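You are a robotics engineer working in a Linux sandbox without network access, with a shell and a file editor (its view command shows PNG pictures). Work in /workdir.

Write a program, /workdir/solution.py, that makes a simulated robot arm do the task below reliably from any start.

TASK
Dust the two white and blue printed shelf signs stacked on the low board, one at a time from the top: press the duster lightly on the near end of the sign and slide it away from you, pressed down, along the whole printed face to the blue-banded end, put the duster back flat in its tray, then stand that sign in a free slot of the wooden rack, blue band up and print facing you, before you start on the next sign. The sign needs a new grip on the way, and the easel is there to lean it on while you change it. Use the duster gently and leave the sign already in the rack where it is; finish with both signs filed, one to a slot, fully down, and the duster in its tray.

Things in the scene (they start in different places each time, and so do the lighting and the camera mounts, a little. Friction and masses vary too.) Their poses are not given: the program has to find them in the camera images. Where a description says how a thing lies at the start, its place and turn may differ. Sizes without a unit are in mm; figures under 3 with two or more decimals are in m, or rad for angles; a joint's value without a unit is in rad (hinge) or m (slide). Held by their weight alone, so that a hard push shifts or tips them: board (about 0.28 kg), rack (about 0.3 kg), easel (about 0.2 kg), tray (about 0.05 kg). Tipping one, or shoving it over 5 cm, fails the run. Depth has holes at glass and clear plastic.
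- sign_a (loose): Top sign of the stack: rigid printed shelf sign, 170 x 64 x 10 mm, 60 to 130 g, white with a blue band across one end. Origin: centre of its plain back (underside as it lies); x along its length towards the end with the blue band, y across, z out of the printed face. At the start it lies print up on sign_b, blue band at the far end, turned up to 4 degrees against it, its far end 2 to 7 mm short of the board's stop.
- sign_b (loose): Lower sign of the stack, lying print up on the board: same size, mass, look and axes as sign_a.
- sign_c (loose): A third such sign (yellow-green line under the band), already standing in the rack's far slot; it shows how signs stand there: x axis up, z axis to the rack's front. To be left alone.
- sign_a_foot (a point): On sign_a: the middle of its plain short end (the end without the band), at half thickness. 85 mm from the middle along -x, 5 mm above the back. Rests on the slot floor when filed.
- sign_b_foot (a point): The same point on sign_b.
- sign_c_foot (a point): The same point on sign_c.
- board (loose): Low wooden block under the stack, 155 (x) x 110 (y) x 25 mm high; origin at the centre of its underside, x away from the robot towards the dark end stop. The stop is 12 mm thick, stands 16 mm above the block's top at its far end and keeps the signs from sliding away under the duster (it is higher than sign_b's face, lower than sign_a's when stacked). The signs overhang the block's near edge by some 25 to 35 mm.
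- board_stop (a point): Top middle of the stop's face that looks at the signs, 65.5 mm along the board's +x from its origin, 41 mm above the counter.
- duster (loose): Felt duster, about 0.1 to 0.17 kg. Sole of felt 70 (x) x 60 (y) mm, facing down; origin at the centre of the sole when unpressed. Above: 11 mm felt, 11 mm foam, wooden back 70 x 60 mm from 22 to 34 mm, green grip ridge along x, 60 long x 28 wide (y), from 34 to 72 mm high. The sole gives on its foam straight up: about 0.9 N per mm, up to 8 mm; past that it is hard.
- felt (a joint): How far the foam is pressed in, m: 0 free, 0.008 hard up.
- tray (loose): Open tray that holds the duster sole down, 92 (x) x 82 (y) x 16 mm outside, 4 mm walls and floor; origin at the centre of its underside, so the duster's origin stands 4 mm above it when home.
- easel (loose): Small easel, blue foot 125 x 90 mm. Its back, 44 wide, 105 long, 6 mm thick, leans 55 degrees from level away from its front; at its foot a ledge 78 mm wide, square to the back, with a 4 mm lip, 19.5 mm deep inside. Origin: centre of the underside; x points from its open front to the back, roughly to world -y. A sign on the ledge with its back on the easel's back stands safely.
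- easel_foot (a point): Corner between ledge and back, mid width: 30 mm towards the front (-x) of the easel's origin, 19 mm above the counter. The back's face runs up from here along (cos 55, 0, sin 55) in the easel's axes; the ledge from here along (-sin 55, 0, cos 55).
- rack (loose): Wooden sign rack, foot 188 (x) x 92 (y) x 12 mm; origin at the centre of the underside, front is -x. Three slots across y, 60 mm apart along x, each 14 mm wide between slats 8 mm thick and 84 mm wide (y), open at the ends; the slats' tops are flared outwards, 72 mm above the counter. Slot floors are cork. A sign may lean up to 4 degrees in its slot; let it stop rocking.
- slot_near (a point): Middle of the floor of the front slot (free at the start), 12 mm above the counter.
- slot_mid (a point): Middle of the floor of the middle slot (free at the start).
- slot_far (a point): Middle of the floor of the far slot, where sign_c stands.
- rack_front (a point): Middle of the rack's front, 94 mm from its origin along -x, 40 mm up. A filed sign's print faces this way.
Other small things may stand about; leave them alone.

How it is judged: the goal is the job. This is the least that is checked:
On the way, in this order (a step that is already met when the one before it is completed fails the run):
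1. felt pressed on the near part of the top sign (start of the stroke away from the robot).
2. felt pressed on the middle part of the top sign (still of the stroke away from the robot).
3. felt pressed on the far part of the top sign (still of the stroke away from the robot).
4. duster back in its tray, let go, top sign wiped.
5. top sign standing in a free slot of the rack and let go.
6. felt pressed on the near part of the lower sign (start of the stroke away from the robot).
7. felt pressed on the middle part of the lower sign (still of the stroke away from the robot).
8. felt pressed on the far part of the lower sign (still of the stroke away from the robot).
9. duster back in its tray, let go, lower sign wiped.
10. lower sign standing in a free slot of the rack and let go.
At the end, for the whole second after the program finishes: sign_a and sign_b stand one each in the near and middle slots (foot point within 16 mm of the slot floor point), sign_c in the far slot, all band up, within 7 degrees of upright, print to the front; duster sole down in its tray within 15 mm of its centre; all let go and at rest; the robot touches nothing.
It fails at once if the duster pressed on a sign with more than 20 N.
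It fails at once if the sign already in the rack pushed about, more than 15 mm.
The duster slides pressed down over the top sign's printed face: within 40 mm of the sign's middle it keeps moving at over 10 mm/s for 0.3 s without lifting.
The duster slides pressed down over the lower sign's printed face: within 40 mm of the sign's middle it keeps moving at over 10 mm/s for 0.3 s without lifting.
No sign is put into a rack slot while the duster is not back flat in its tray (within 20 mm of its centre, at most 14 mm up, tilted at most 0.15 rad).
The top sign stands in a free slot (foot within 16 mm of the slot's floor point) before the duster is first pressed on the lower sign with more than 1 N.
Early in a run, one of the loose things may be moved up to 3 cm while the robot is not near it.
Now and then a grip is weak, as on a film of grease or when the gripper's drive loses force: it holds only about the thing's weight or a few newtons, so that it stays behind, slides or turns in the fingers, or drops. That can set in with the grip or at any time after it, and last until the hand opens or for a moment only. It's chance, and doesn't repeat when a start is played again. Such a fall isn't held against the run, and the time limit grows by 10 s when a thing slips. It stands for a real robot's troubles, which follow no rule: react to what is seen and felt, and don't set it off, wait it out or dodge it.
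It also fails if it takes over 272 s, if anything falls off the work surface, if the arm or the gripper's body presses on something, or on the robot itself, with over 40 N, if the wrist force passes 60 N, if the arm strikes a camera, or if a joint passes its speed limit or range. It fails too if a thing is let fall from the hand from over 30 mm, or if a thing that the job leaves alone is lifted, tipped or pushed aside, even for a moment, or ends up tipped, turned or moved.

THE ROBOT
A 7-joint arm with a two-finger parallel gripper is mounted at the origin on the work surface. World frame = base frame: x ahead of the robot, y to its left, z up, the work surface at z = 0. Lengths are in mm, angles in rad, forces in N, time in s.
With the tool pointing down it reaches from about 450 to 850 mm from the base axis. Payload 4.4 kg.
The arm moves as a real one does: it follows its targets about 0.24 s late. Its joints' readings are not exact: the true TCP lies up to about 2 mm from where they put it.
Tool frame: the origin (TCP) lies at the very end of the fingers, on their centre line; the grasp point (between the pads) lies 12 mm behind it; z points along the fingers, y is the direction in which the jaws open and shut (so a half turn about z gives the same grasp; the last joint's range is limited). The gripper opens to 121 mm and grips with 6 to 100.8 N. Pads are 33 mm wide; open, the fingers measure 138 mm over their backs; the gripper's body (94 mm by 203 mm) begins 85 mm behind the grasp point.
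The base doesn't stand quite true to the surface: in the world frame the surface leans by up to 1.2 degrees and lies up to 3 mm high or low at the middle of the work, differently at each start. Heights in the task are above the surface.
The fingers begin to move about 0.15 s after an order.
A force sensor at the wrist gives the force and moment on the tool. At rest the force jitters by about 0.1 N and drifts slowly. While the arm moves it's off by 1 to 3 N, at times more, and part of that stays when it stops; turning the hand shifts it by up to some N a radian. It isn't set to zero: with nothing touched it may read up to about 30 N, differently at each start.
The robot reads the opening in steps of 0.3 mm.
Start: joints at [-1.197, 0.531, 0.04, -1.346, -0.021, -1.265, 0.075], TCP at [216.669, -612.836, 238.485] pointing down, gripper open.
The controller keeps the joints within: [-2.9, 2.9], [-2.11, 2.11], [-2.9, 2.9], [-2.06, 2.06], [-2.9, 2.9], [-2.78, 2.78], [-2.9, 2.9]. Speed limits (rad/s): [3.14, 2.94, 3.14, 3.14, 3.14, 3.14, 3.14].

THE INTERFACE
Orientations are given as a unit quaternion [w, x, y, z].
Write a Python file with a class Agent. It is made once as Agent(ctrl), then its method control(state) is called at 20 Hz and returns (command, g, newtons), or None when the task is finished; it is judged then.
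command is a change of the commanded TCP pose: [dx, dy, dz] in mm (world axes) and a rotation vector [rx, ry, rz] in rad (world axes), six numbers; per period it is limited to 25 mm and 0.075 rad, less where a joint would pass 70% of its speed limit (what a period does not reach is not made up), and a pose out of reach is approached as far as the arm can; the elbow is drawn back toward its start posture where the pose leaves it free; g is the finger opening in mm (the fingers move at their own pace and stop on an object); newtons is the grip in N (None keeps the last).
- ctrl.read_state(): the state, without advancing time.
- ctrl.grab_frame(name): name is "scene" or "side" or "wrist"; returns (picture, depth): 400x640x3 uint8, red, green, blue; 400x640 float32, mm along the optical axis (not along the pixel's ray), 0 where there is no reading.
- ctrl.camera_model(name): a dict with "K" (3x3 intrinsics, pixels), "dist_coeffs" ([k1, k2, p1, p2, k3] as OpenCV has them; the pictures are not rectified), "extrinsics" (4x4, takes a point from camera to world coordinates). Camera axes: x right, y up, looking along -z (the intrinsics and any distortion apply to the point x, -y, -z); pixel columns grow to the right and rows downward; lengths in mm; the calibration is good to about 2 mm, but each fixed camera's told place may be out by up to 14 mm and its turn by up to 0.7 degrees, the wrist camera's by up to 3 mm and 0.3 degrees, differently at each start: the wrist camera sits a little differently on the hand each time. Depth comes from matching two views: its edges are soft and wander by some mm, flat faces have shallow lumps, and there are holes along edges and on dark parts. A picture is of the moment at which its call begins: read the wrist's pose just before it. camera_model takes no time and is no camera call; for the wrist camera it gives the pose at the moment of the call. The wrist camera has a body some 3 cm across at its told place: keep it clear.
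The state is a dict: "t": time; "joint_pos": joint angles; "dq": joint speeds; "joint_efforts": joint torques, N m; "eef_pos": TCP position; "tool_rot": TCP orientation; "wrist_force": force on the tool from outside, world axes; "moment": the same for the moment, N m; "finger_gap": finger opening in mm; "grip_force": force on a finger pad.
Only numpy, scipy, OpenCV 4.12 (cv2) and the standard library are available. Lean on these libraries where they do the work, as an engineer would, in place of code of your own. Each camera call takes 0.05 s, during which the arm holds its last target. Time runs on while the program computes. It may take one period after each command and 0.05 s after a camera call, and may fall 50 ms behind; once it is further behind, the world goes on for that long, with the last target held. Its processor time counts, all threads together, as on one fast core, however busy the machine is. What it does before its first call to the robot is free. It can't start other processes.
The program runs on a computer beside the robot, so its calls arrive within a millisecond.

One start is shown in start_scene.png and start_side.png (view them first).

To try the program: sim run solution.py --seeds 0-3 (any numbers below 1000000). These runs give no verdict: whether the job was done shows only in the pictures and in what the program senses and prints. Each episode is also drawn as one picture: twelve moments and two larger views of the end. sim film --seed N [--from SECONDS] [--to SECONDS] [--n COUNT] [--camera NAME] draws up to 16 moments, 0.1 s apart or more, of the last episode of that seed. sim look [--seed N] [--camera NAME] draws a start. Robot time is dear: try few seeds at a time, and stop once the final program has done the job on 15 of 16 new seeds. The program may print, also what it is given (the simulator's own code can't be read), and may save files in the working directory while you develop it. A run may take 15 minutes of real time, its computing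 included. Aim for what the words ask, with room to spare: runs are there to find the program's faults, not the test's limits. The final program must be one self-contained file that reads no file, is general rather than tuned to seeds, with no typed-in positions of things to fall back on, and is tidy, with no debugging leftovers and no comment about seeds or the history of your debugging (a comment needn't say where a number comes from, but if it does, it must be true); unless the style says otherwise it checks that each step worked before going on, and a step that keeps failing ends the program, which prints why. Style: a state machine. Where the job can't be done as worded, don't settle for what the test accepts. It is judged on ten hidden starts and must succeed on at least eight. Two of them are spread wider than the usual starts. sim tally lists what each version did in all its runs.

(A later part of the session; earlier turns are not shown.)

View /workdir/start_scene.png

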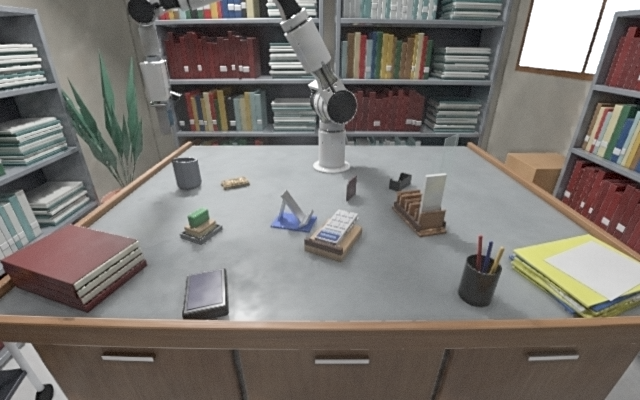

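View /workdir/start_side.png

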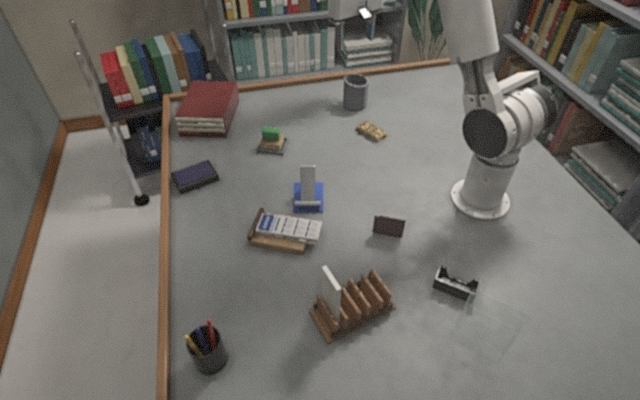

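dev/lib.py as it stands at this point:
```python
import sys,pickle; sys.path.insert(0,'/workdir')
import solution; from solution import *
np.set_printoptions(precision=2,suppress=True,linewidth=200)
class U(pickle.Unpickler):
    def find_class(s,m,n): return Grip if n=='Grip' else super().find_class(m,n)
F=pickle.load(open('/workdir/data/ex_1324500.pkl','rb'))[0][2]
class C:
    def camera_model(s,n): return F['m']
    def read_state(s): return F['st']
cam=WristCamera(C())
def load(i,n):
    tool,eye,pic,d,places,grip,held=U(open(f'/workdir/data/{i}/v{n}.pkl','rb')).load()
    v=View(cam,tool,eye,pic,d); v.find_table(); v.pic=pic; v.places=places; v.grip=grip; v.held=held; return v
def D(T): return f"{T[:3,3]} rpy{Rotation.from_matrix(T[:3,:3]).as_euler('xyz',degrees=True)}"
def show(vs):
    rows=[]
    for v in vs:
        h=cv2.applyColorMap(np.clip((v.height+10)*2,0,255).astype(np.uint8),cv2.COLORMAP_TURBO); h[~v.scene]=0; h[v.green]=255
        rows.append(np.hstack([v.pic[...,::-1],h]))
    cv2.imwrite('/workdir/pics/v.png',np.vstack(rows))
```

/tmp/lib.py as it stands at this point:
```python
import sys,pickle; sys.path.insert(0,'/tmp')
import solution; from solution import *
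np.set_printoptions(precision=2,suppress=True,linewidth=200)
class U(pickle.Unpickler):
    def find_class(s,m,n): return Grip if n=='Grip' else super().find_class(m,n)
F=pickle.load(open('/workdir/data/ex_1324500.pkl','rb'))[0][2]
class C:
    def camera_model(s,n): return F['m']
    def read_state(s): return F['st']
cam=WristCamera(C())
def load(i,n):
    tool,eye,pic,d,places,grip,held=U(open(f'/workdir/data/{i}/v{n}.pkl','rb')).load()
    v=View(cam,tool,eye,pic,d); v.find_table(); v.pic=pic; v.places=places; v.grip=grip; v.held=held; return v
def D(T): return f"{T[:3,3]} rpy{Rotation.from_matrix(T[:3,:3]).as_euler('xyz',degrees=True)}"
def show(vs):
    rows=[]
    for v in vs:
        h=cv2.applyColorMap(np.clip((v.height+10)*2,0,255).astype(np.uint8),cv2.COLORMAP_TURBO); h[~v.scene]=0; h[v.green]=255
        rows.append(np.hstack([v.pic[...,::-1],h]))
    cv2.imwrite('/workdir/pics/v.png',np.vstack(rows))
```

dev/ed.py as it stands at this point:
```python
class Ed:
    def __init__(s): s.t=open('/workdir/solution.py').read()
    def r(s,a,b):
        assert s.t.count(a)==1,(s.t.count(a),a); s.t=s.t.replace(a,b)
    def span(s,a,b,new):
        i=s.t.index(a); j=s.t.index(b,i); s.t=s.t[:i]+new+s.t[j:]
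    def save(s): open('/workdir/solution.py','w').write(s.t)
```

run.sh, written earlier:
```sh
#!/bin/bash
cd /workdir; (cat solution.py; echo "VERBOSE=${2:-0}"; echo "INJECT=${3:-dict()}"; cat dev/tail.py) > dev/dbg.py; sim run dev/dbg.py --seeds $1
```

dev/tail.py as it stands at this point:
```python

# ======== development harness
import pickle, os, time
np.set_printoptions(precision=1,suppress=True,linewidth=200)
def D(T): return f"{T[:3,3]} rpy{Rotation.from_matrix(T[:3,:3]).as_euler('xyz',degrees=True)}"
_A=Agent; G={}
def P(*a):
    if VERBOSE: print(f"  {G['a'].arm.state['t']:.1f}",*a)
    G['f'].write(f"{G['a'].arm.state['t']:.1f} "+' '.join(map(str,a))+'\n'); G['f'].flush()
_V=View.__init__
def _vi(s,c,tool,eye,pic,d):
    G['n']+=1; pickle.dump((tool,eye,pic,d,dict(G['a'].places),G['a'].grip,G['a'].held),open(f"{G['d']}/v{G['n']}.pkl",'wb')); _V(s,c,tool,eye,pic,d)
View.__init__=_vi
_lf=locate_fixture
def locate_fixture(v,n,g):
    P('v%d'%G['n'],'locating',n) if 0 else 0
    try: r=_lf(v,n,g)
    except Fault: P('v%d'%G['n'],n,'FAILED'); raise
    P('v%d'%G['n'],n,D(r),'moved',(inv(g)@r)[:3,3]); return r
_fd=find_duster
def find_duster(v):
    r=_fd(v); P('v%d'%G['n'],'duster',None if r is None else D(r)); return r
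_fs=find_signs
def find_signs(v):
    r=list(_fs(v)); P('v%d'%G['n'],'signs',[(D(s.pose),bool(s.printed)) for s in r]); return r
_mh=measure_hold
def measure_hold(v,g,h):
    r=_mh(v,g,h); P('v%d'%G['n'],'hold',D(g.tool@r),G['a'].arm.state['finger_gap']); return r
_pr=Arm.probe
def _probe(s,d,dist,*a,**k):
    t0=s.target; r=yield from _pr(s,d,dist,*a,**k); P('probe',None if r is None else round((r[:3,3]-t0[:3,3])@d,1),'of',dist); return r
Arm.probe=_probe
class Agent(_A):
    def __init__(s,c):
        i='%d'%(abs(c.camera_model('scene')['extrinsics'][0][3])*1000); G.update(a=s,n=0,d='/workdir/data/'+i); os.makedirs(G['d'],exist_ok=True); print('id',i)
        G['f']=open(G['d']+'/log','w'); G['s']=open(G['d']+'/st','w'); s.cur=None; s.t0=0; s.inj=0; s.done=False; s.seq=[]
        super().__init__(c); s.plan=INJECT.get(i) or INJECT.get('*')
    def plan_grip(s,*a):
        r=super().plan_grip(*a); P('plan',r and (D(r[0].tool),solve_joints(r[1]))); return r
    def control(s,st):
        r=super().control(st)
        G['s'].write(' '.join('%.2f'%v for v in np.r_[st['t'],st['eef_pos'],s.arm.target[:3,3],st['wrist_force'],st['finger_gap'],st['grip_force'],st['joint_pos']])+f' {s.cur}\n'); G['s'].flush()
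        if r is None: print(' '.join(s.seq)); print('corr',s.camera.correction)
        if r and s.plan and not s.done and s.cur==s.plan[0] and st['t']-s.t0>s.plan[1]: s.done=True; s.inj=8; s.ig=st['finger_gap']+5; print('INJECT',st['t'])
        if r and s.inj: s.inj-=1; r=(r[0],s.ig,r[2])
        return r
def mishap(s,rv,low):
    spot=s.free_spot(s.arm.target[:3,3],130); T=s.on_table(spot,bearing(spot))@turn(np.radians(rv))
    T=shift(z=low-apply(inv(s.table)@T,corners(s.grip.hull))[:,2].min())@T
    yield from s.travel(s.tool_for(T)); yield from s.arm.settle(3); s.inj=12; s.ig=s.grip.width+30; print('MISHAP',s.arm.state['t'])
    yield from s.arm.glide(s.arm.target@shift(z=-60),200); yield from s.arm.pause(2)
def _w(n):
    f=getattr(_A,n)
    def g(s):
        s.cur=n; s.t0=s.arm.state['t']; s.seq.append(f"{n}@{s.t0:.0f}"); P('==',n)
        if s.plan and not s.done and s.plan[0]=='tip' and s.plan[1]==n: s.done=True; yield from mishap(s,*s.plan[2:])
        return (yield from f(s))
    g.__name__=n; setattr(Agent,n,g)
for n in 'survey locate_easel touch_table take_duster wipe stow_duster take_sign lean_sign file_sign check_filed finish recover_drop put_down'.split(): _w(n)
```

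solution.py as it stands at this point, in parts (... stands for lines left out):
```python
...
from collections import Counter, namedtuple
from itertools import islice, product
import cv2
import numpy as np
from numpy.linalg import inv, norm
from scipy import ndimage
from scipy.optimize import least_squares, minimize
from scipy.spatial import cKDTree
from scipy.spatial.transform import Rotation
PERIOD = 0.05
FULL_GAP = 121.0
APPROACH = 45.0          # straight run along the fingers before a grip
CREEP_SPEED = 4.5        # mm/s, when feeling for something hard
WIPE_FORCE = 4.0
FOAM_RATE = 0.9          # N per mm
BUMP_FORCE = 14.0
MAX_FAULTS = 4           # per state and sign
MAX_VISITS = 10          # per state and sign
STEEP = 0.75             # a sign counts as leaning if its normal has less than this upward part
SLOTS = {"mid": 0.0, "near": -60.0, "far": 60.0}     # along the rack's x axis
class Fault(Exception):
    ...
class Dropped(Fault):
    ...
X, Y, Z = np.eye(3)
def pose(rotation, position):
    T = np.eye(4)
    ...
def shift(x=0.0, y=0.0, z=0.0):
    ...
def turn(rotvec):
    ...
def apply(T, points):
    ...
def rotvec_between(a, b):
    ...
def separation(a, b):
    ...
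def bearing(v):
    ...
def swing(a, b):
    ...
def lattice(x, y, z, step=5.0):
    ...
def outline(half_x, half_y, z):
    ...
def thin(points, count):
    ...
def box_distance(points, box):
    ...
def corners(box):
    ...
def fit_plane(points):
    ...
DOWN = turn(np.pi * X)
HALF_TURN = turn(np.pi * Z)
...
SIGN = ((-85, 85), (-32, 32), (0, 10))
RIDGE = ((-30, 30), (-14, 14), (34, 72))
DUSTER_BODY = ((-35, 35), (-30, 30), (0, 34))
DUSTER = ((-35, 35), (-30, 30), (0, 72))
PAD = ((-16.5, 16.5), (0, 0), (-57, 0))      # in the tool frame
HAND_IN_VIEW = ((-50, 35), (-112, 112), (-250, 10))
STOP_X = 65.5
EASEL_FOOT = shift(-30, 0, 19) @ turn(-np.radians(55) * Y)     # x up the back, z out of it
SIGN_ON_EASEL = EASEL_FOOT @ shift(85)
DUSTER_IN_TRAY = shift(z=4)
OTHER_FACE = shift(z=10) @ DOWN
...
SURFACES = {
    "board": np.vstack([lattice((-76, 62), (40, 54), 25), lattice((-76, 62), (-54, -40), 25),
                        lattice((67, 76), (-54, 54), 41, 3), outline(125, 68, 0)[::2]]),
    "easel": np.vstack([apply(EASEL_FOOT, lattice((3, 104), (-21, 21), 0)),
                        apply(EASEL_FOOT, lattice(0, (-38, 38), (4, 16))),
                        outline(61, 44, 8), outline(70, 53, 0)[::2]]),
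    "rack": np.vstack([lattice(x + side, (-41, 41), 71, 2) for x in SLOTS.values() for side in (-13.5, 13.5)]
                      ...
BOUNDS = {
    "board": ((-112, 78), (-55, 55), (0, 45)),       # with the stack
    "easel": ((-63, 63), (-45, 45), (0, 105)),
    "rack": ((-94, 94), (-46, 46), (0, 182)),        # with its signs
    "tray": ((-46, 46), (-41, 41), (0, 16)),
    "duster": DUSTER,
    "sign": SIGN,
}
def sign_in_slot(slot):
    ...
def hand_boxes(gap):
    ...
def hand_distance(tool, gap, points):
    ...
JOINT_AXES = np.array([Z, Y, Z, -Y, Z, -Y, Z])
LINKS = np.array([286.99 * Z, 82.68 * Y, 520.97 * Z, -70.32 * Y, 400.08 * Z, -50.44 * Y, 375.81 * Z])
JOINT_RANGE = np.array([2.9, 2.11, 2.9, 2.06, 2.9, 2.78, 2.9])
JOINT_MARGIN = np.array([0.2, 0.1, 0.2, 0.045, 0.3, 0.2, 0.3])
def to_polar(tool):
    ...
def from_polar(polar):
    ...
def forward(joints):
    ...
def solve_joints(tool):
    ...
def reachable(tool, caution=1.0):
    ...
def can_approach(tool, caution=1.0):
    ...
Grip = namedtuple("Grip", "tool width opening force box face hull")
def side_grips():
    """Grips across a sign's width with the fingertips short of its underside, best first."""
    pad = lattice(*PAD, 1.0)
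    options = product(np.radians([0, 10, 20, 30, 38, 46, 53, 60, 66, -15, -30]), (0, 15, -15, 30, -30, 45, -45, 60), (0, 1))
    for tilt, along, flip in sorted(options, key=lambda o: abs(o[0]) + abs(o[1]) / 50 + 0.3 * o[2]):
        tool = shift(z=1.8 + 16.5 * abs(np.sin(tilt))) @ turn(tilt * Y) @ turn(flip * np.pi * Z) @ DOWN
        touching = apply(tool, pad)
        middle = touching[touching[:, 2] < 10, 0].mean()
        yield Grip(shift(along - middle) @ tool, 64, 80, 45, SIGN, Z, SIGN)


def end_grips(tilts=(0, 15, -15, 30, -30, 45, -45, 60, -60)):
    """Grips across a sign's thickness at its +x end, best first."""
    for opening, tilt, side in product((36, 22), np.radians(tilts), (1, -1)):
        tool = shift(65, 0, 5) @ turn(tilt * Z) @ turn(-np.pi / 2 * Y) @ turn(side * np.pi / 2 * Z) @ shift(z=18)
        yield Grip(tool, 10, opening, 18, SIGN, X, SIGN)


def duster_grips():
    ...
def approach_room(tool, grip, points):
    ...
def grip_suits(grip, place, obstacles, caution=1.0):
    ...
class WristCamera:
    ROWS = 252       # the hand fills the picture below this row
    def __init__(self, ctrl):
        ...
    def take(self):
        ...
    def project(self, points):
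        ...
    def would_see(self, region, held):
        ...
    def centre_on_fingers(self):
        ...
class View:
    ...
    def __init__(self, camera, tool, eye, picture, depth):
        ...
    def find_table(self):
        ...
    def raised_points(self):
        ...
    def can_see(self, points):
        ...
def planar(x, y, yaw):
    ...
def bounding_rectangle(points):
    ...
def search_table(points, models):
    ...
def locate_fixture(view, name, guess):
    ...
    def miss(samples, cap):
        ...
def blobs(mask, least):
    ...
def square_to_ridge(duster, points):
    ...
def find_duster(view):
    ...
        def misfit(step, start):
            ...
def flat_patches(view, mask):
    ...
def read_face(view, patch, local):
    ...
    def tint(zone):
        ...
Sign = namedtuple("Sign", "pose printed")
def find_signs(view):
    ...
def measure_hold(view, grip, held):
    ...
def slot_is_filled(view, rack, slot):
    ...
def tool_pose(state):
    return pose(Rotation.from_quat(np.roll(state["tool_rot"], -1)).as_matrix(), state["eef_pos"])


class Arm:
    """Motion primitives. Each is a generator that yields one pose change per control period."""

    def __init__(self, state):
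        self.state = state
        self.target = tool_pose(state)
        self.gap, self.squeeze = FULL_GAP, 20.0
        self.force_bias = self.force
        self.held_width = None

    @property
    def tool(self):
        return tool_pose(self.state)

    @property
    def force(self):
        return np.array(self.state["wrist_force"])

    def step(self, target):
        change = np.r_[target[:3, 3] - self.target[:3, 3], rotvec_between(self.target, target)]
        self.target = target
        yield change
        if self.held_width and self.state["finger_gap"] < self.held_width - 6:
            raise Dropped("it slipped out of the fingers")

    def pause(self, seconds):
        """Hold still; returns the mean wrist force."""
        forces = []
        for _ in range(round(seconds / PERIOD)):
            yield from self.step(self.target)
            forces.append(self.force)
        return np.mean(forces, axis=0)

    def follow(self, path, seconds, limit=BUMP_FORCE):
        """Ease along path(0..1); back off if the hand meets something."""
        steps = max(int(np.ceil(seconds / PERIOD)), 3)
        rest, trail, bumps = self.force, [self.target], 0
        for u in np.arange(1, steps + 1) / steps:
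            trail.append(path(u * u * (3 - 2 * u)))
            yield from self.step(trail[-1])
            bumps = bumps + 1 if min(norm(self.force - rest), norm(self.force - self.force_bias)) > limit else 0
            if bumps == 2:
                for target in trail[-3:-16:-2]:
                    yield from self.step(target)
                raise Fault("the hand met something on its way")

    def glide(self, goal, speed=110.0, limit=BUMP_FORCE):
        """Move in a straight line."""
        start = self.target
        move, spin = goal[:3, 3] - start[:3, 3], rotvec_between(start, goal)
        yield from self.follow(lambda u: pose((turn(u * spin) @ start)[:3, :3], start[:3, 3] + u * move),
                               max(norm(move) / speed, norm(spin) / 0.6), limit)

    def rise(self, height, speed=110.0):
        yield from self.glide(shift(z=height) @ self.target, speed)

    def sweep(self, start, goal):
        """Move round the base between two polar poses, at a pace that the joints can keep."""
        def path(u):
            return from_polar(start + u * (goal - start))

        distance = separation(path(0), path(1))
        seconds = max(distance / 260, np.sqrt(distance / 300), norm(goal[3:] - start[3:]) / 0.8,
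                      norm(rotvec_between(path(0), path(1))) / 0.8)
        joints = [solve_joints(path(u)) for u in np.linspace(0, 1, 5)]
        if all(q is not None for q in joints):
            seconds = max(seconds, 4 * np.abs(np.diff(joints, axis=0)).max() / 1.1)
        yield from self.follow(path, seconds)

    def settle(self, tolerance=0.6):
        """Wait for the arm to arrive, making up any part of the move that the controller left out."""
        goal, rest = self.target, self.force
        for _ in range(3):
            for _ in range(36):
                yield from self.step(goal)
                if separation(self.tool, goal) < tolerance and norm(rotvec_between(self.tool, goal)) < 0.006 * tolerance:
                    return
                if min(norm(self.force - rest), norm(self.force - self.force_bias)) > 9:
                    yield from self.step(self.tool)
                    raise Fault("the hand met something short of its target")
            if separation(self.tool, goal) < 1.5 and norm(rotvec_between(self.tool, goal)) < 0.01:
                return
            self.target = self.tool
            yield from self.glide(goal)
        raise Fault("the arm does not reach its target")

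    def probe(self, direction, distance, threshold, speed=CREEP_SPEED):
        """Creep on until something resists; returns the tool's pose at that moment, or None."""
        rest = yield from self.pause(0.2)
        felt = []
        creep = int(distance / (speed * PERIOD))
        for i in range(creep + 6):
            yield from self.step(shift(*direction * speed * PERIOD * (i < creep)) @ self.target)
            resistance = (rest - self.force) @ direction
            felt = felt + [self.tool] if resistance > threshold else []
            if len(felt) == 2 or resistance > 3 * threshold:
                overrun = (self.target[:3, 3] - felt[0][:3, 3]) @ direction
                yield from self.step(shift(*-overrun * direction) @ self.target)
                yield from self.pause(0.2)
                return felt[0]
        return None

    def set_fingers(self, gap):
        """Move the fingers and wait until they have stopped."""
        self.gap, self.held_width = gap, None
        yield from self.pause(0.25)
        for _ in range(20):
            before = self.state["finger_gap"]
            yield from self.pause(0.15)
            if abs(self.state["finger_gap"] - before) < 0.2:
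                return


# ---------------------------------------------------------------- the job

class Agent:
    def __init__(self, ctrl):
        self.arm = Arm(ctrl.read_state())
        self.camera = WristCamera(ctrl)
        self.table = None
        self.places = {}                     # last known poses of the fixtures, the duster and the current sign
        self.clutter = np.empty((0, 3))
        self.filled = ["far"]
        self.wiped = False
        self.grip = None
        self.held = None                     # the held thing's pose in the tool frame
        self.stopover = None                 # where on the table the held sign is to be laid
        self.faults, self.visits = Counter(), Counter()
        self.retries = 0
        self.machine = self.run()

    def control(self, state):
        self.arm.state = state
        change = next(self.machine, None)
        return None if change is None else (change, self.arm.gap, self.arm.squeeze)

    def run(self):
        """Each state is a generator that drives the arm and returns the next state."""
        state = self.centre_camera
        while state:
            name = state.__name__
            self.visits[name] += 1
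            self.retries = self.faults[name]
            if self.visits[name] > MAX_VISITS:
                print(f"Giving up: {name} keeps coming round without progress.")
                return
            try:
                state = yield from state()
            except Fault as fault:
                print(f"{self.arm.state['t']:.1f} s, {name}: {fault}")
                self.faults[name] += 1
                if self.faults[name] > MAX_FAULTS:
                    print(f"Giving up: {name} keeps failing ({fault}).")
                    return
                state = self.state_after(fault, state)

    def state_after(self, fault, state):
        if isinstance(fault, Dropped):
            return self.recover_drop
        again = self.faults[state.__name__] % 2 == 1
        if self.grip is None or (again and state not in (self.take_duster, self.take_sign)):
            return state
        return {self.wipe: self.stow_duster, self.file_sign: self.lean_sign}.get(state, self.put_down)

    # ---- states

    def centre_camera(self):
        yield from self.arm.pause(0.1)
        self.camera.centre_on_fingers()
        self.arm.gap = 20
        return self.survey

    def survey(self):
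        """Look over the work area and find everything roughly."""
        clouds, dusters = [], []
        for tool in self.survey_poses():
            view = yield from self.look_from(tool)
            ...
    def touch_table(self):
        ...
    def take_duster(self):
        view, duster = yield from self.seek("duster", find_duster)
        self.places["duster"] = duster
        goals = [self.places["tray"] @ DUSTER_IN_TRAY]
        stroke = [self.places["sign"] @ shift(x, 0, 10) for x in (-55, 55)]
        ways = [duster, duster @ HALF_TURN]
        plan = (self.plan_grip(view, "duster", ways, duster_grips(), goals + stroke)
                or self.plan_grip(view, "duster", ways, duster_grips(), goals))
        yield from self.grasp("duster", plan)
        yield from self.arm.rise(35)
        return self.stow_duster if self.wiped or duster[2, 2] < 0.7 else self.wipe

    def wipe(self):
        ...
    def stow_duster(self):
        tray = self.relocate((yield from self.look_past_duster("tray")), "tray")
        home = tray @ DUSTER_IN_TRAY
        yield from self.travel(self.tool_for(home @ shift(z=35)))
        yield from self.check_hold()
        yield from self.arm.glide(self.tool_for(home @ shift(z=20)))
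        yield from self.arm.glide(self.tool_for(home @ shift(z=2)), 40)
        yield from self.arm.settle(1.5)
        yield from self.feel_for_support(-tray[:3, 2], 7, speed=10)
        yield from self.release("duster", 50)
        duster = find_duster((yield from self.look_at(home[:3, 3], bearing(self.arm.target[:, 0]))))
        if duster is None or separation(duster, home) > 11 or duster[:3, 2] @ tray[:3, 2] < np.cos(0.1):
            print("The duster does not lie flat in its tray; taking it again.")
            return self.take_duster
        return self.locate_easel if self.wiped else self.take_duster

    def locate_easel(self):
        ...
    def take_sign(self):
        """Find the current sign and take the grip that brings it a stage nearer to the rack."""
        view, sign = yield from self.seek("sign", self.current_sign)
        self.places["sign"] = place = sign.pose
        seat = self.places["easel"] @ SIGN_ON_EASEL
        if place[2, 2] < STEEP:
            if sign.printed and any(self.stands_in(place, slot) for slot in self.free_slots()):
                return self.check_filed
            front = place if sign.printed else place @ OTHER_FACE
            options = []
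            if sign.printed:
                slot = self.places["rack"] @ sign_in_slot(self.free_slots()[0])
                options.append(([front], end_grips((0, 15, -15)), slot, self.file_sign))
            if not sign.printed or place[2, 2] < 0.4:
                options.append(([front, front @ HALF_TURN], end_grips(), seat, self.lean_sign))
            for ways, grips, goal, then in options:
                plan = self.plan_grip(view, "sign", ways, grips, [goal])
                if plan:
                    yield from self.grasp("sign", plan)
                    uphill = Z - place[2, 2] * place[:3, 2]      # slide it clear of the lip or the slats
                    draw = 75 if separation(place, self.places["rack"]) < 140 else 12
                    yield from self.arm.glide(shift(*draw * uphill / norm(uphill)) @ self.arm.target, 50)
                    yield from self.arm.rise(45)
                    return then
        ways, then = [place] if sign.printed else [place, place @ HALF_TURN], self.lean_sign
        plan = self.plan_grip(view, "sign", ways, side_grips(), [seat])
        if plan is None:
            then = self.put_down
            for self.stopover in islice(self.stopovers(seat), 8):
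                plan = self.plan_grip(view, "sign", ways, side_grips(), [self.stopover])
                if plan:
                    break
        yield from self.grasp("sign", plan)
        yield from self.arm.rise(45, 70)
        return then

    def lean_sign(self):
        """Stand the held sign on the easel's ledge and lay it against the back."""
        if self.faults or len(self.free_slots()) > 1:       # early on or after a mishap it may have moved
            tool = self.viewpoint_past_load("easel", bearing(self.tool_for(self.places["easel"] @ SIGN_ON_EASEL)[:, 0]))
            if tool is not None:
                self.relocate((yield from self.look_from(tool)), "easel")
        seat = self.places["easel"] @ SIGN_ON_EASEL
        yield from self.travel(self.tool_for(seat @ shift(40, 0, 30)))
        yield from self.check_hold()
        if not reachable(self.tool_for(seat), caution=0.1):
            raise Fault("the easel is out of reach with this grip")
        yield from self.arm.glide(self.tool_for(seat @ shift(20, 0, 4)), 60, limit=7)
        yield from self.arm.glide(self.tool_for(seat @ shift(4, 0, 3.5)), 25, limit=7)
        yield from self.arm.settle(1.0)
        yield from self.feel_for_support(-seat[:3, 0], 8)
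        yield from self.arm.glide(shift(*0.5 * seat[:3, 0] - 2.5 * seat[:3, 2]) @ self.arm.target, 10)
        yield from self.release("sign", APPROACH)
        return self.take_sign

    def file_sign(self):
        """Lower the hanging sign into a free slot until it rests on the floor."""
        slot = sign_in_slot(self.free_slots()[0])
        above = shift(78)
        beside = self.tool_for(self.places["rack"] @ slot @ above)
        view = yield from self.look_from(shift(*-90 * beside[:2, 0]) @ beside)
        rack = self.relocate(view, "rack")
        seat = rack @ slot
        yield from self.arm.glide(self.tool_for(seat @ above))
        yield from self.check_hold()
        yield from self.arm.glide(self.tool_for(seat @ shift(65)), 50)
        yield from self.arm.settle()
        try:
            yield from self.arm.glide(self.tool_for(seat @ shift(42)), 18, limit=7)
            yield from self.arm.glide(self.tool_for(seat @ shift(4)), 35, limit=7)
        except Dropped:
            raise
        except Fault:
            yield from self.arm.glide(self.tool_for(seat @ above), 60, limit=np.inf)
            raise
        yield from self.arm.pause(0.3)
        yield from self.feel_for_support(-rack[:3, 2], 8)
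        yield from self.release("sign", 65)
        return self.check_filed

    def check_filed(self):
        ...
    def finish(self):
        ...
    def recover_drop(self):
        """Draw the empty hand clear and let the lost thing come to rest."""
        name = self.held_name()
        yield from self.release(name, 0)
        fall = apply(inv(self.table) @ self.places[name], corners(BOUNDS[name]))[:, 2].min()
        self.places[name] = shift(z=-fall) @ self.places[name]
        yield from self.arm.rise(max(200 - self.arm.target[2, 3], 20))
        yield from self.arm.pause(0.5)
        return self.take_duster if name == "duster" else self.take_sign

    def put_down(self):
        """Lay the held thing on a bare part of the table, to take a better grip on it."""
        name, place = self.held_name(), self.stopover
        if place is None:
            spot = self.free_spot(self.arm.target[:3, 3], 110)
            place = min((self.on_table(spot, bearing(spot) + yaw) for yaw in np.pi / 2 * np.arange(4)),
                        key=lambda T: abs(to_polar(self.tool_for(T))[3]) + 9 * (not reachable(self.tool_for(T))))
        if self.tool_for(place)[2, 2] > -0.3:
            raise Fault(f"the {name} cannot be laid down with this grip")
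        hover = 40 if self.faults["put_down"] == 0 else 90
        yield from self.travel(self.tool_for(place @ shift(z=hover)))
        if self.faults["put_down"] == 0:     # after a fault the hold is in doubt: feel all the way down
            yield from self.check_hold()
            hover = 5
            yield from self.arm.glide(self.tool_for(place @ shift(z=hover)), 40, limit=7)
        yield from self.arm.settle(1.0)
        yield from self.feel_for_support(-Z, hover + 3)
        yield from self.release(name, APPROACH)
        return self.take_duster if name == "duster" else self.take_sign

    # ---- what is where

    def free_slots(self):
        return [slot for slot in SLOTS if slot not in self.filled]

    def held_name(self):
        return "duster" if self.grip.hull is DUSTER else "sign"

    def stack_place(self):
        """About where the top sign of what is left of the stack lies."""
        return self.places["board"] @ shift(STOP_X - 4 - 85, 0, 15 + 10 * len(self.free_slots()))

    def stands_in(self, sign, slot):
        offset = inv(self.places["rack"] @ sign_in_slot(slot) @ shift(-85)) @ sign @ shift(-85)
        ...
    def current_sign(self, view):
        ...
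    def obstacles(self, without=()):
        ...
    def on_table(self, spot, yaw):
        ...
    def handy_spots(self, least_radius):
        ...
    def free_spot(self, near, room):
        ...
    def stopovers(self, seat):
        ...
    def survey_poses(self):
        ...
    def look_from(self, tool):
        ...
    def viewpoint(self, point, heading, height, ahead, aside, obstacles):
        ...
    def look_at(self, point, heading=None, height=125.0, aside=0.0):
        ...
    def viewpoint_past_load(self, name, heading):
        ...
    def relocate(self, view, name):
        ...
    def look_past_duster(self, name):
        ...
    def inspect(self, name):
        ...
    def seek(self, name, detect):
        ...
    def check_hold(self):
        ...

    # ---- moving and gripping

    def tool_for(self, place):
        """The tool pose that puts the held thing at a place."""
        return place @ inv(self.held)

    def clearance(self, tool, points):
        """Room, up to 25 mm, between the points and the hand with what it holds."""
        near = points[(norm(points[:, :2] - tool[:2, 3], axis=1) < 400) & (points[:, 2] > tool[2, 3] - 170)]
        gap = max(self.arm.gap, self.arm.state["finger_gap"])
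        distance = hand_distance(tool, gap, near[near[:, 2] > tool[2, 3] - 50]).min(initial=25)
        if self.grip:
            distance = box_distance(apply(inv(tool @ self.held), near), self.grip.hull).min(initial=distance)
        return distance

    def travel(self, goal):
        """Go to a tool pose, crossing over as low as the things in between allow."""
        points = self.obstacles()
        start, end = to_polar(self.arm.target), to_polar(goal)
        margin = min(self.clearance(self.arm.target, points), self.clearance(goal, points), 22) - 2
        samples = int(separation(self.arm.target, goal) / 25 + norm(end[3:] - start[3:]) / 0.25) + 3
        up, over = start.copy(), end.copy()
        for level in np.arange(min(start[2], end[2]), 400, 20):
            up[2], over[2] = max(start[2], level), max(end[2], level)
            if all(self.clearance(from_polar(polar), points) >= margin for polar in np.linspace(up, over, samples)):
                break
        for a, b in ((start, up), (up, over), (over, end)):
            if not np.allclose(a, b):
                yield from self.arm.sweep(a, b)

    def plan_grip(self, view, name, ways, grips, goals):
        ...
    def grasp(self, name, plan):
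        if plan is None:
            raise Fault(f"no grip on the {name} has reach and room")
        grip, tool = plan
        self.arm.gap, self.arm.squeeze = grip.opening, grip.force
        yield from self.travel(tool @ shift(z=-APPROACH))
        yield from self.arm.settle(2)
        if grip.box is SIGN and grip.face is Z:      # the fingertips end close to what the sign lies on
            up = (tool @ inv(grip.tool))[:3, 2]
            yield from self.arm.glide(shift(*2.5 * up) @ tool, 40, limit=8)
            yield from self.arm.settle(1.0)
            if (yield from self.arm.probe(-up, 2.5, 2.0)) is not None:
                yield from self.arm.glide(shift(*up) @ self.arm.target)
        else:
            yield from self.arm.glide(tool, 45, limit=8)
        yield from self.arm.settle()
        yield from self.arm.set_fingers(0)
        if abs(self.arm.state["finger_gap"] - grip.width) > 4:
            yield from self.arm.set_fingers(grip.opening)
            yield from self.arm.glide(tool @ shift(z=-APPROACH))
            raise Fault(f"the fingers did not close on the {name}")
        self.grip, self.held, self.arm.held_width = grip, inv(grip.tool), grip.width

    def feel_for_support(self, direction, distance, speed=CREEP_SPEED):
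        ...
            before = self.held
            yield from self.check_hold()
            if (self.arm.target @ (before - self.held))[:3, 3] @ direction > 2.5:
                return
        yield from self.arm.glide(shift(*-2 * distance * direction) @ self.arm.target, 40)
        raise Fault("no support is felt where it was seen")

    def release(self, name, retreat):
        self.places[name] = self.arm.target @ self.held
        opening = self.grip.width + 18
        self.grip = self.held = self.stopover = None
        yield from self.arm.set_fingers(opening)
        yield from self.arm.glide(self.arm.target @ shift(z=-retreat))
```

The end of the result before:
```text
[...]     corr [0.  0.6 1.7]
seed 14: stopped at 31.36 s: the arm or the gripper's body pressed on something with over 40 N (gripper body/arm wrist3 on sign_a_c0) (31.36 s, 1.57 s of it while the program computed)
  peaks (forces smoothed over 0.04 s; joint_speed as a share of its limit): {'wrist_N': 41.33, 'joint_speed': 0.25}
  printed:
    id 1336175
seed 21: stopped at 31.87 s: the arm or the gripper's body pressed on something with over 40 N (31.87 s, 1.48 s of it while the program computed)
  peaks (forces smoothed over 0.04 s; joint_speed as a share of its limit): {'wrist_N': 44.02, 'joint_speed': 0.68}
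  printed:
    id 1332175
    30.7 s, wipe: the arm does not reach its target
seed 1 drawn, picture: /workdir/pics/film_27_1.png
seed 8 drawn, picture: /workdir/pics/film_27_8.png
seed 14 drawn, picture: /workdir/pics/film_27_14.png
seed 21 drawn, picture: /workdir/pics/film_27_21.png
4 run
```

```bash
cd /workdir; grep -E '^(6[4-9]|[7-9][0-9]|1[01][0-9])\.' data/1364184/log | cut -c1-260; tail -n 230 data/1332175/st | awk 'NR%15==0'; sim film --seed 8 --from 66 --to 116 --n 16 --camera side
```

```bash
cd /workdir/dev; python3 -c "
from lib import *
show([load(1364184,n) for n in (20,22,23,26,29)])"
```

View /workdir/pics/v.png

```text
64.1 == file_sign
64.2 == lean_sign
64.6 == recover_drop
66.1 == take_sign
67.3 v20 signs [('[471.8 146.8  29.2] rpy[   4.1  -18.3 -103.5]', False)]
67.3 plan ('[-8.8  0.   7.4] rpy[180.  20.   0.]', array([ 0.7,  0.8,  0. , -1.7, -0.5, -1.2, -0.3]))
71.3 probe None of 2.5
72.7 == lean_sign
76.1 v21 hold [-0.8 -0.   0.4] rpy[ 0.  -0.1  0. ] 63.510999999999996
76.1 v21 easel [ 606.5 -306.     0.6] rpy[ -0.5   0.2 -68.3] moved [-0.6 -0.7 -1. ]
78.1 v22 hold [-0.8 -0.   0.4] rpy[ 0.  -0.1  0. ] 63.510999999999996
81.3 probe 3.7 of 8
82.8 == take_sign
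86.1 v23 signs [('[ 612.9 -323.8   90.5] rpy[ -1.4 -54.5 -66.8]', False), ('[543.   94.9  25.8] rpy[-0.1  0.4 -0.1]', True), ('[ 789.5 -532.4   50.1] rpy[ 89.5  -0.9 162.7]', False)]
86.1 plan None
86.1 plan ('[-8.8  0.   7.4] rpy[180.  20.   0.]', array([-0.2,  0.6,  0. , -2. , -1.2, -0.5,  2.1]))
92.3 probe None of 2.5
93.5 == lean_sign
95.3 v24 hold [-1.4 -0.  -0.5] rpy[ 0.  -0.5  0. ] 62.90899999999999
95.3 v24 easel [ 605.6 -305.6    0.5] rpy[ -0.6   0.2 -68.3] moved [-0.7 -0.6 -0.2]
97.2 v25 hold [-1.5 -0.  -0.5] rpy[ 0.  -0.6  0. ] 62.90899999999999
100.4 probe 3.3 of 8
101.9 == take_sign
105.2 v26 signs [('[ 612.2 -322.9   90.3] rpy[ -1.6 -54.6 -67.3]', False), ('[543.8  95.7  25.8] rpy[-0.1  0.4 -0. ]', True), ('[ 791.1 -533.    49.7] rpy[ 89.4  -0.7 162.7]', False)]
105.2 plan None
105.2 plan ('[-8.8  0.   7.4] rpy[180.  20.   0.]', array([-0.2,  0.6,  0. , -2. , -1.2, -0.5,  2.1]))
111.5 probe None of 2.5
112.7 == lean_sign
114.5 v27 hold [-1.2 -0.  -0.5] rpy[ 0.  -0.5  0. ] 62.90899999999999
114.5 v27 easel [ 605.5 -304.8    0.5] rpy[ -0.6   0.2 -69. ] moved [-0.8  0.2  0. ]
116.3 v28 hold [-1.2 -0.  -0.5] rpy[ 0.  -0.5  0. ] 62.90899999999999
119.5 probe 3.2 of 8
21.07 400.28 -322.14 55.19 401.14 -322.47 81.94 -4.10 4.69 -3.02 27.99 20.00 -0.56 0.54 -0.05 -1.91 0.02 -0.72 -0.53 take_duster
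21.82 415.57 -332.15 102.63 450.69 -355.41 100.43 -5.76 5.28 -2.07 27.99 20.00 -0.56 0.53 -0.05 -1.75 0.02 -0.94 -0.48 wipe
22.57 533.36 -404.69 99.28 574.88 -432.33 100.43 -1.92 2.75 -1.17 27.99 20.00 -0.63 1.21 0.20 -0.51 -0.17 -2.07 -0.11 wipe
23.32 537.77 -407.99 72.58 584.59 -438.02 80.43 -4.53 3.93 -2.10 27.99 20.00 -0.74 1.36 1.07 -0.31 -0.96 -2.36 0.01 wipe
24.07 538.04 -408.00 68.44 584.59 -438.02 80.43 -4.37 3.83 -1.58 27.99 20.00 -0.72 1.37 1.03 -0.29 -0.93 -2.35 -0.01 wipe
24.82 537.98 -407.97 68.43 584.59 -438.02 80.43 -4.50 4.11 -1.68 27.99 20.00 -0.72 1.37 1.03 -0.29 -0.93 -2.35 -0.01 wipe
25.57 524.12 -399.39 76.22 584.59 -438.02 80.43 -4.05 3.80 -0.68 27.99 20.00 -0.81 1.45 1.68 -0.33 -1.54 -2.53 0.10 wipe
26.32 518.30 -396.94 82.46 584.59 -438.02 80.43 -4.35 4.00 -1.73 27.99 20.00 -0.80 1.46 1.72 -0.30 -1.59 -2.56 0.10 wipe
27.07 518.30 -396.69 82.35 584.59 -438.02 80.43 -4.39 3.90 -1.80 27.99 20.00 -0.80 1.46 1.71 -0.30 -1.59 -2.56 0.10 wipe
27.82 514.82 -390.66 80.02 577.69 -433.72 80.63 -4.31 4.05 -1.29 27.99 20.00 -0.81 1.47 1.74 -0.31 -1.58 -2.58 0.17 wipe
28.57 509.84 -382.75 77.62 584.59 -438.02 80.43 -4.34 3.87 -1.67 27.99 20.00 -0.82 1.49 1.75 -0.30 -1.55 -2.61 0.24 wipe
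29.32 509.47 -382.80 77.41 584.59 -438.02 80.43 -4.23 3.68 -1.55 27.99 20.00 -0.82 1.49 1.75 -0.30 -1.55 -2.61 0.24 wipe
30.07 509.38 -382.94 77.43 530.88 -398.61 78.26 -4.51 3.72 -1.83 27.99 20.00 -0.82 1.49 1.75 -0.30 -1.55 -2.61 0.24 wipe
30.82 509.99 -381.47 78.40 584.59 -438.02 104.48 -4.54 4.03 -2.01 27.99 20.00 -0.82 1.49 1.76 -0.30 -1.55 -2.61 0.24 wipe
31.57 510.52 -374.15 151.88 587.11 -371.92 162.02 -4.90 3.09 -1.98 27.99 20.00 -0.72 1.39 1.74 -0.09 -1.70 -2.65 0.03 wipe
picture: /workdir/pics/part_1_8.png
```

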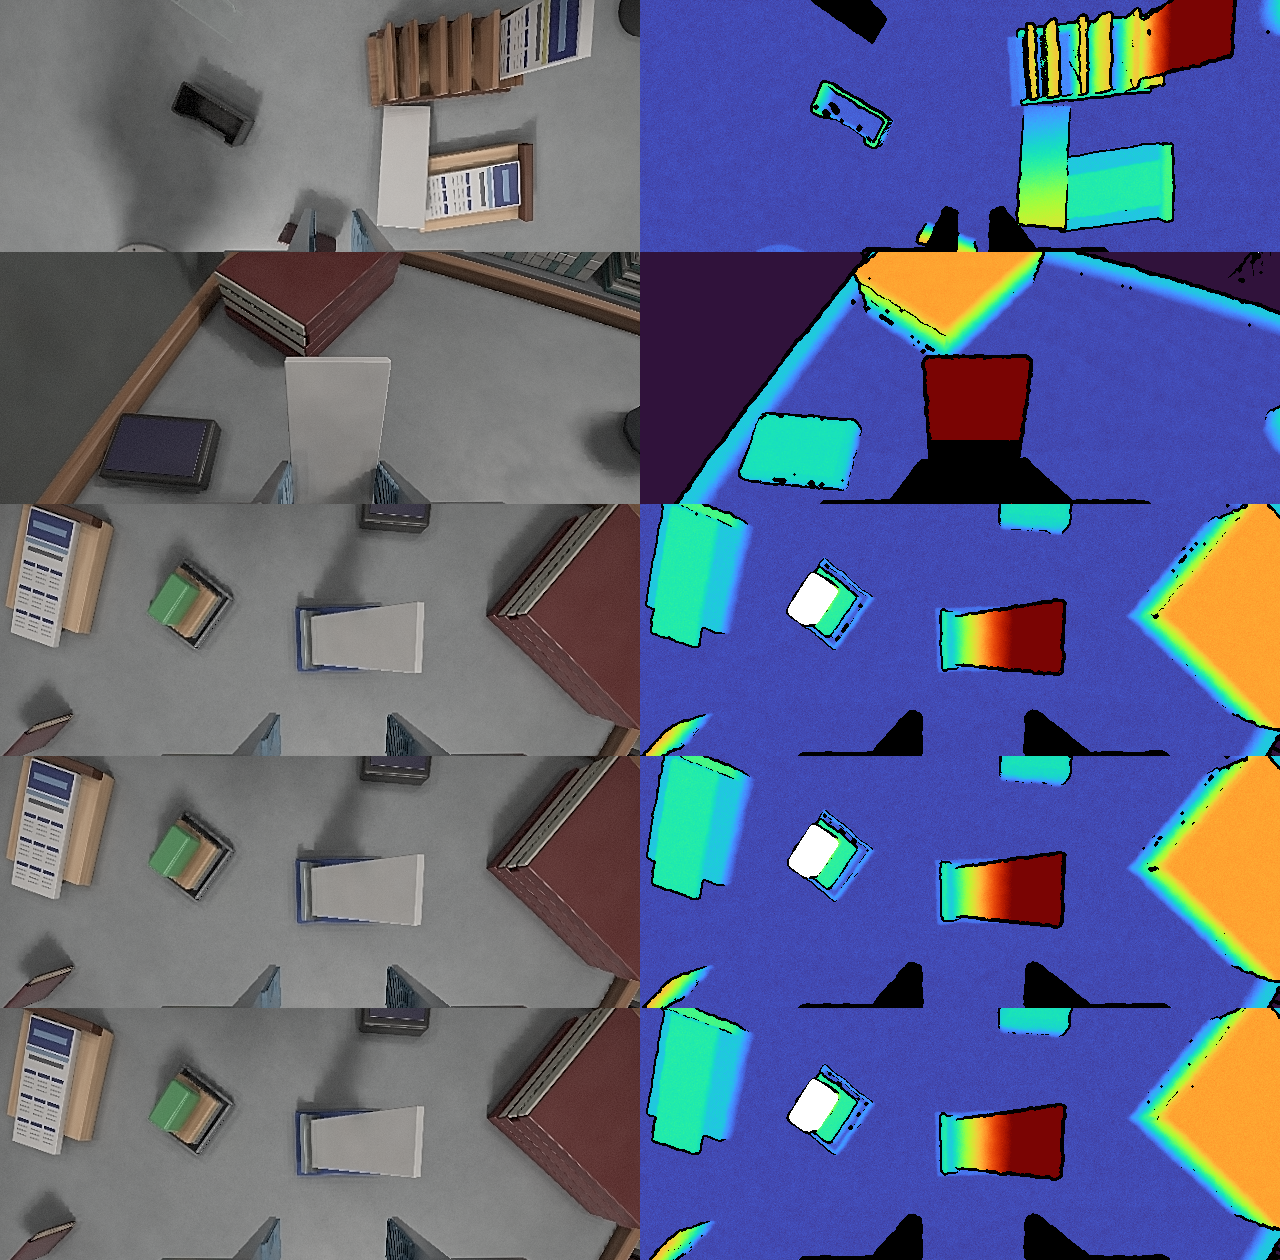

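```bash
cd /workdir/dev; python3 - <<'E'
from lib import *
for e in [(606,-306,-68),(680,-250,-65),(700,-330,-75),(600,-480,-80),(520,-520,-70),(640,-480,-60),(750,-200,-60)]:
    seat=planar(e[0],e[1],np.radians(e[2]))@SIGN_ON_EASEL
    print(e,[t for t in (0,15,-15,30,-30,45,-45,60,-60) if any(can_approach(seat@g.tool) for g in end_grips([t]))])
from ed import Ed
import re
e=Ed()
e.r("def end_grips(tilts=(0, 15, -15, 30, -30, 45, -45, 60, -60)):","def end_grips():")
e.r("    for opening, tilt, side in product((36, 22), np.radians(tilts), (1, -1)):","    tilts = np.radians([0, 10, -10, 20, -20, 30, -30, 40, -40, 50, -50, 60, -60])\n    for opening, tilt, side in product((36, 22), tilts, (1, -1)):")
e.span("            options = []\n","                if plan:\n                    yield from self.grasp",'''            either_end = [front, front @ HALF_TURN]
            slot = self.places["rack"] @ sign_in_slot(self.free_slots()[0])
            options = [([front] if sign.printed else either_end, slot, self.file_sign)]
            if not sign.printed or place[2, 2] < 0.4:
                options.append((either_end, seat, self.lean_sign))
            for ways, goal, then in options:
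                plan = self.plan_grip(view, "sign", ways, end_grips(), [goal])
''')
e.r('''        self.places["sign"] = place = sign.pose
''','''        self.places["sign"] = place = sign.pose
        self.band_seen = sign.printed
''')
e.r("""65)
        return self.check_filed""","""65)
        return self.check_filed if self.band_seen else self.take_sign""")
e.r("        self.grip = None\n","        self.band_seen = False\n        self.load = None                     # name of the thing gripped last\n        self.grip = None\n")
e.r("""        view = yield from self.look_from(shift(*-90 * beside[:2, 0]) @ beside)
""","""        across = self.places["rack"][:3, 1]      # stand off along the slot until the slats are in mid picture
        ahead = apply(inv(beside) @ self.places["rack"], (0, 0, 60))[0]
        view = yield from self.look_from(shift(*across * (ahead - 90) / (across @ beside[:3, 0])) @ beside)
""")
e.span("    def held_name(self)","    def stack_place","")
e.t=e.t.replace("self.held_name()","self.load")
e.r("self.grip, self.held, self.arm.held_width = grip,","self.load, self.grip, self.held, self.arm.held_width = name, grip,")
e.r('''    def release(self, name, retreat):
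        self.places[name] =''','''    def release(self, retreat):
        self.places[self.load] =''')
e.t=re.sub(r'self\.release\((?:name|"sign"|"duster"), ','self.release(',e.t)
e.t=e.t.replace('return self.take_duster if name == "duster" else self.take_sign','return self.retake()')
e.span("    def state_after(","    # ---- states",'''    def state_after(self, fault, state):
        """Try again; if that has been tried with a thing in hand, set it down and take a new grip."""
        set_down = {self.wipe: self.stow_duster, self.stow_duster: self.put_down, self.lean_sign: self.put_down,
                    self.file_sign: self.lean_sign, self.put_down: self.put_down}
        if isinstance(fault, Dropped):
            return self.recover_drop
        if self.grip is None:
            return self.retake() if state in (*set_down, self.recover_drop) else state
        if state in set_down and self.faults[state.__name__] % 2:
            return state
        return self.lean_sign if self.grip.face is X else set_down.get(state, self.put_down)

    def retake(self):
        return self.take_duster if self.load == "duster" else self.take_sign

''')
e.t=re.sub(r'self\.arm\.glide\(self\.tool_for\((.*?)\)(, \d+(?:, limit=[\w.]+)?)?\)\n',lambda m:f'self.carry({m[1]}{m[2] or ""})\n',e.t)
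e.r("""        if not reachable(self.tool_for(seat), caution=0.1):
            raise Fault("the easel is out of reach with this grip")
""","")
e.r("    def clearance(self",'''    def carry(self, place, speed=110.0, limit=BUMP_FORCE):
        """Move the held thing straight to a place."""
        if not reachable(self.tool_for(place), caution=0.1):
            raise Fault(f"the {self.load}'s place is out of reach with this grip")
        yield from self.arm.glide(self.tool_for(place), speed, limit)

    def clearance(self''')
e.r("""        start, end = to_polar(self.arm.target)""","""        if not reachable(goal, caution=0.1) or hand_distance(goal, self.arm.gap, points).min() < -3:
            raise Fault("the hand has no reach or no room where it should go")
        start, end = to_polar(self.arm.target)""")
e.r("66, -15, -30]), (0, 15,","66, -15, -30, -45, -60]),\n                      (0, 15,")
e.r("""        if self.tool_for(place)[2, 2] > -0.3:
            raise Fault(f"the {name} cannot""","""        if self.tool_for(place)[2, 2] > -0.3:
            raise Fault(f"the {self.load} cannot""")
e.r("name, place = self.load, self.stopover","place = self.stopover")
e.save()
s=open('tail.py').read()
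s=s.replace("    spot=s.free_spot(s.arm.target[:3,3],130); T=s.on_table(spot,bearing(spot))@turn(np.radians(rv))\n    T=shift(z=low-apply(inv(s.table)@T,corners(s.grip.hull))[:,2].min())@T\n",
"""    ob=s.obstacles()
    for spot,yaw in product(thin(s.handy_spots(520),150),(0,.8,-.8,1.57,-1.57)):
        T=s.on_table(spot,bearing(spot)+yaw)@turn(np.radians(rv)); T=shift(z=low-apply(inv(s.table)@T,corners(s.grip.hull))[:,2].min())@T
        if norm(ob[:,:2]-spot[:2],axis=1).min()>110 and grip_suits(s.grip,T,ob,2): break
    else: print('no mishap spot'); return
""")
open('tail.py','w').write(s)
E
cd ..; grep -n 'self.carry' solution.py;  dev/run.sh 8,14,21,4 0 "{'1364184':('tip','file_sign',(0,-115,0),25),'1336175':('tip','stow_duster',(62,0,0),35),'1332175':('tip','wipe',(0,55,0),25)}"
```

```text
(606, -306, -68) [-15, -30, -45, -60]
(680, -250, -65) [-30, -45, -60]
(700, -330, -75) [-30, -45, -60]
(600, -480, -80) [-30, -45, -60]
(520, -520, -70) [-45, -60]
(640, -480, -60) []
(750, -200, -60) [-30, -45, -60]
841:        yield from self.carry(face @ shift(first, 0, 4), 35, limit=6)
870:        yield from self.carry(home @ shift(z=20))
871:        yield from self.carry(home @ shift(z=2), 40)
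931:        yield from self.carry(seat @ shift(20, 0, 4), 60, limit=7)
932:        yield from self.carry(seat @ shift(4, 0, 3.5), 25, limit=7)
949:        yield from self.carry(seat @ above)
951:        yield from self.carry(seat @ shift(65), 50)
954:            yield from self.carry(seat @ shift(42), 18, limit=7)
955:            yield from self.carry(seat @ shift(4), 35, limit=7)
959:            yield from self.carry(seat @ above, 60, limit=np.inf)
1011:            yield from self.carry(place @ shift(z=hover), 40, limit=7)
seed 8: stopped at 0.15 s: the program stopped with an error, or used up its computing time (0.15 s)
  peaks (forces smoothed over 0.04 s; joint_speed as a share of its limit): {'wrist_N': 0.02, 'joint_speed': 0.0}
  printed:
    Traceback (most recent call last):
      File "/workdir/dev/dbg.py", line 1325, in control
        r=super().control(st)
      File "/workdir/dev/dbg.py", line 723, in control
        change = next(self.machine, None)
      File "/workdir/dev/dbg.py", line 737, in run
        state = yield from state()
                ^^^^^^^^^^^^^^^^^^
      File "/workdir/dev/dbg.py", line 1344, in g
        return (yield from f(s))
                ^^^^^^^^^^^^^^^
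      File "/workdir/dev/dbg.py", line 773, in survey
        view = yield from self.look_from(tool)
               ^^^^^^^^^^^^^^^^^^^^^^^^^^^^^^^
      File "/workdir/dev/dbg.py", line 1095, in look_from
        yield from self.travel(tool)
      File "/workdir/dev/dbg.py", line 1210, in travel
        if not reachable(goal, caution=0.1) or hand_distance(goal, self.arm.gap, points).min() < -3:
                                               ~~~~~~~~~~~~~~~~~~~~~~~~~~~~~~~~~~~~~~~~~~~~~^^
    ValueError: zero-size array to reduction operation minimum which has no identity
    id 1364184
seed 14: stopped at 0.15 s: the program stopped with an error, or used up its computing time (0.15 s)
  peaks (forces smoothed over 0.04 s; joint_speed as a share of its limit): {'wrist_N': 0.03, 'joint_speed': 0.0}
  printed:
    Traceback (most recent call last):
      File "/workdir/dev/dbg.py", line 1325, in control
        r=super().control(st)
      File "/workdir/dev/dbg.py", line 723, in control
        change = next(self.machine, None)
      File "/workdir/dev/dbg.py", line 737, in run
        state = yield from state()
                ^^^^^^^^^^^^^^^^^^
      File "/workdir/dev/dbg.py", line 1344, in g
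        return (yield from f(s))
                ^^^^^^^^^^^^^^^
      File "/workdir/dev/dbg.py", line 773, in survey
        view = yield from self.look_from(tool)
               ^^^^^^^^^^^^^^^^^^^^^^^^^^^^^^^
      File "/workdir/dev/dbg.py", line 1095, in look_from
        yield from self.travel(tool)
      File "/workdir/dev/dbg.py", line 1210, in travel
        if not reachable(goal, caution=0.1) or hand_distance(goal, self.arm.gap, points).min() < -3:
                                               ~~~~~~~~~~~~~~~~~~~~~~~~~~~~~~~~~~~~~~~~~~~~~^^
    ValueError: zero-size array to reduction operation minimum which has no identity
    id 1336175
seed 21: stopped at 0.15 s: the program stopped with an error, or used up its computing time (0.15 s)
  peaks (forces smoothed over 0.04 s; joint_speed as a share of its limit): {'wrist_N': 0.02, 'joint_speed': 0.0}
  printed:
    Traceback (most recent call last):
      File "/workdir/dev/dbg.py", line 1325, in control
        r=super().control(st)
      File "/workdir/dev/dbg.py", line 723, in control
        change = next(self.machine, None)
      File "/workdir/dev/dbg.py", line 737, in run
        state = yield from state()
                ^^^^^^^^^^^^^^^^^^
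      File "/workdir/dev/dbg.py", line 1344, in g
        return (yield from f(s))
                ^^^^^^^^^^^^^^^
      File "/workdir/dev/dbg.py", line 773, in survey
        view = yield from self.look_from(tool)
               ^^^^^^^^^^^^^^^^^^^^^^^^^^^^^^^
      File "/workdir/dev/dbg.py", line 1095, in look_from
        yield from self.travel(tool)
      File "/workdir/dev/dbg.py", line 1210, in travel
        if not reachable(goal, caution=0.1) or hand_distance(goal, self.arm.gap, points).min() < -3:
                                               ~~~~~~~~~~~~~~~~~~~~~~~~~~~~~~~~~~~~~~~~~~~~~^^
    ValueError: zero-size array to reduction operation minimum which has no identity
    id 1332175
seed 4: stopped at 0.15 s: the program stopped with an error, or used up its computing time (0.15 s)
  peaks (forces smoothed over 0.04 s; joint_speed as a share of its limit): {'wrist_N': 0.02, 'joint_speed': 0.0}
  printed:
    Traceback (most recent call last):
      File "/workdir/dev/dbg.py", line 1325, in control
        r=super().control(st)
      File "/workdir/dev/dbg.py", line 723, in control
        change = next(self.machine, None)
      File "/workdir/dev/dbg.py", line 737, in run
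        state = yield from state()
                ^^^^^^^^^^^^^^^^^^
      File "/workdir/dev/dbg.py", line 1344, in g
        return (yield from f(s))
                ^^^^^^^^^^^^^^^
      File "/workdir/dev/dbg.py", line 773, in survey
        view = yield from self.look_from(tool)
               ^^^^^^^^^^^^^^^^^^^^^^^^^^^^^^^
      File "/workdir/dev/dbg.py", line 1095, in look_from
        yield from self.travel(tool)
      File "/workdir/dev/dbg.py", line 1210, in travel
        if not reachable(goal, caution=0.1) or hand_distance(goal, self.arm.gap, points).min() < -3:
                                               ~~~~~~~~~~~~~~~~~~~~~~~~~~~~~~~~~~~~~~~~~~~~~^^
    ValueError: zero-size array to reduction operation minimum which has no identity
    id 1344627
4 run
```

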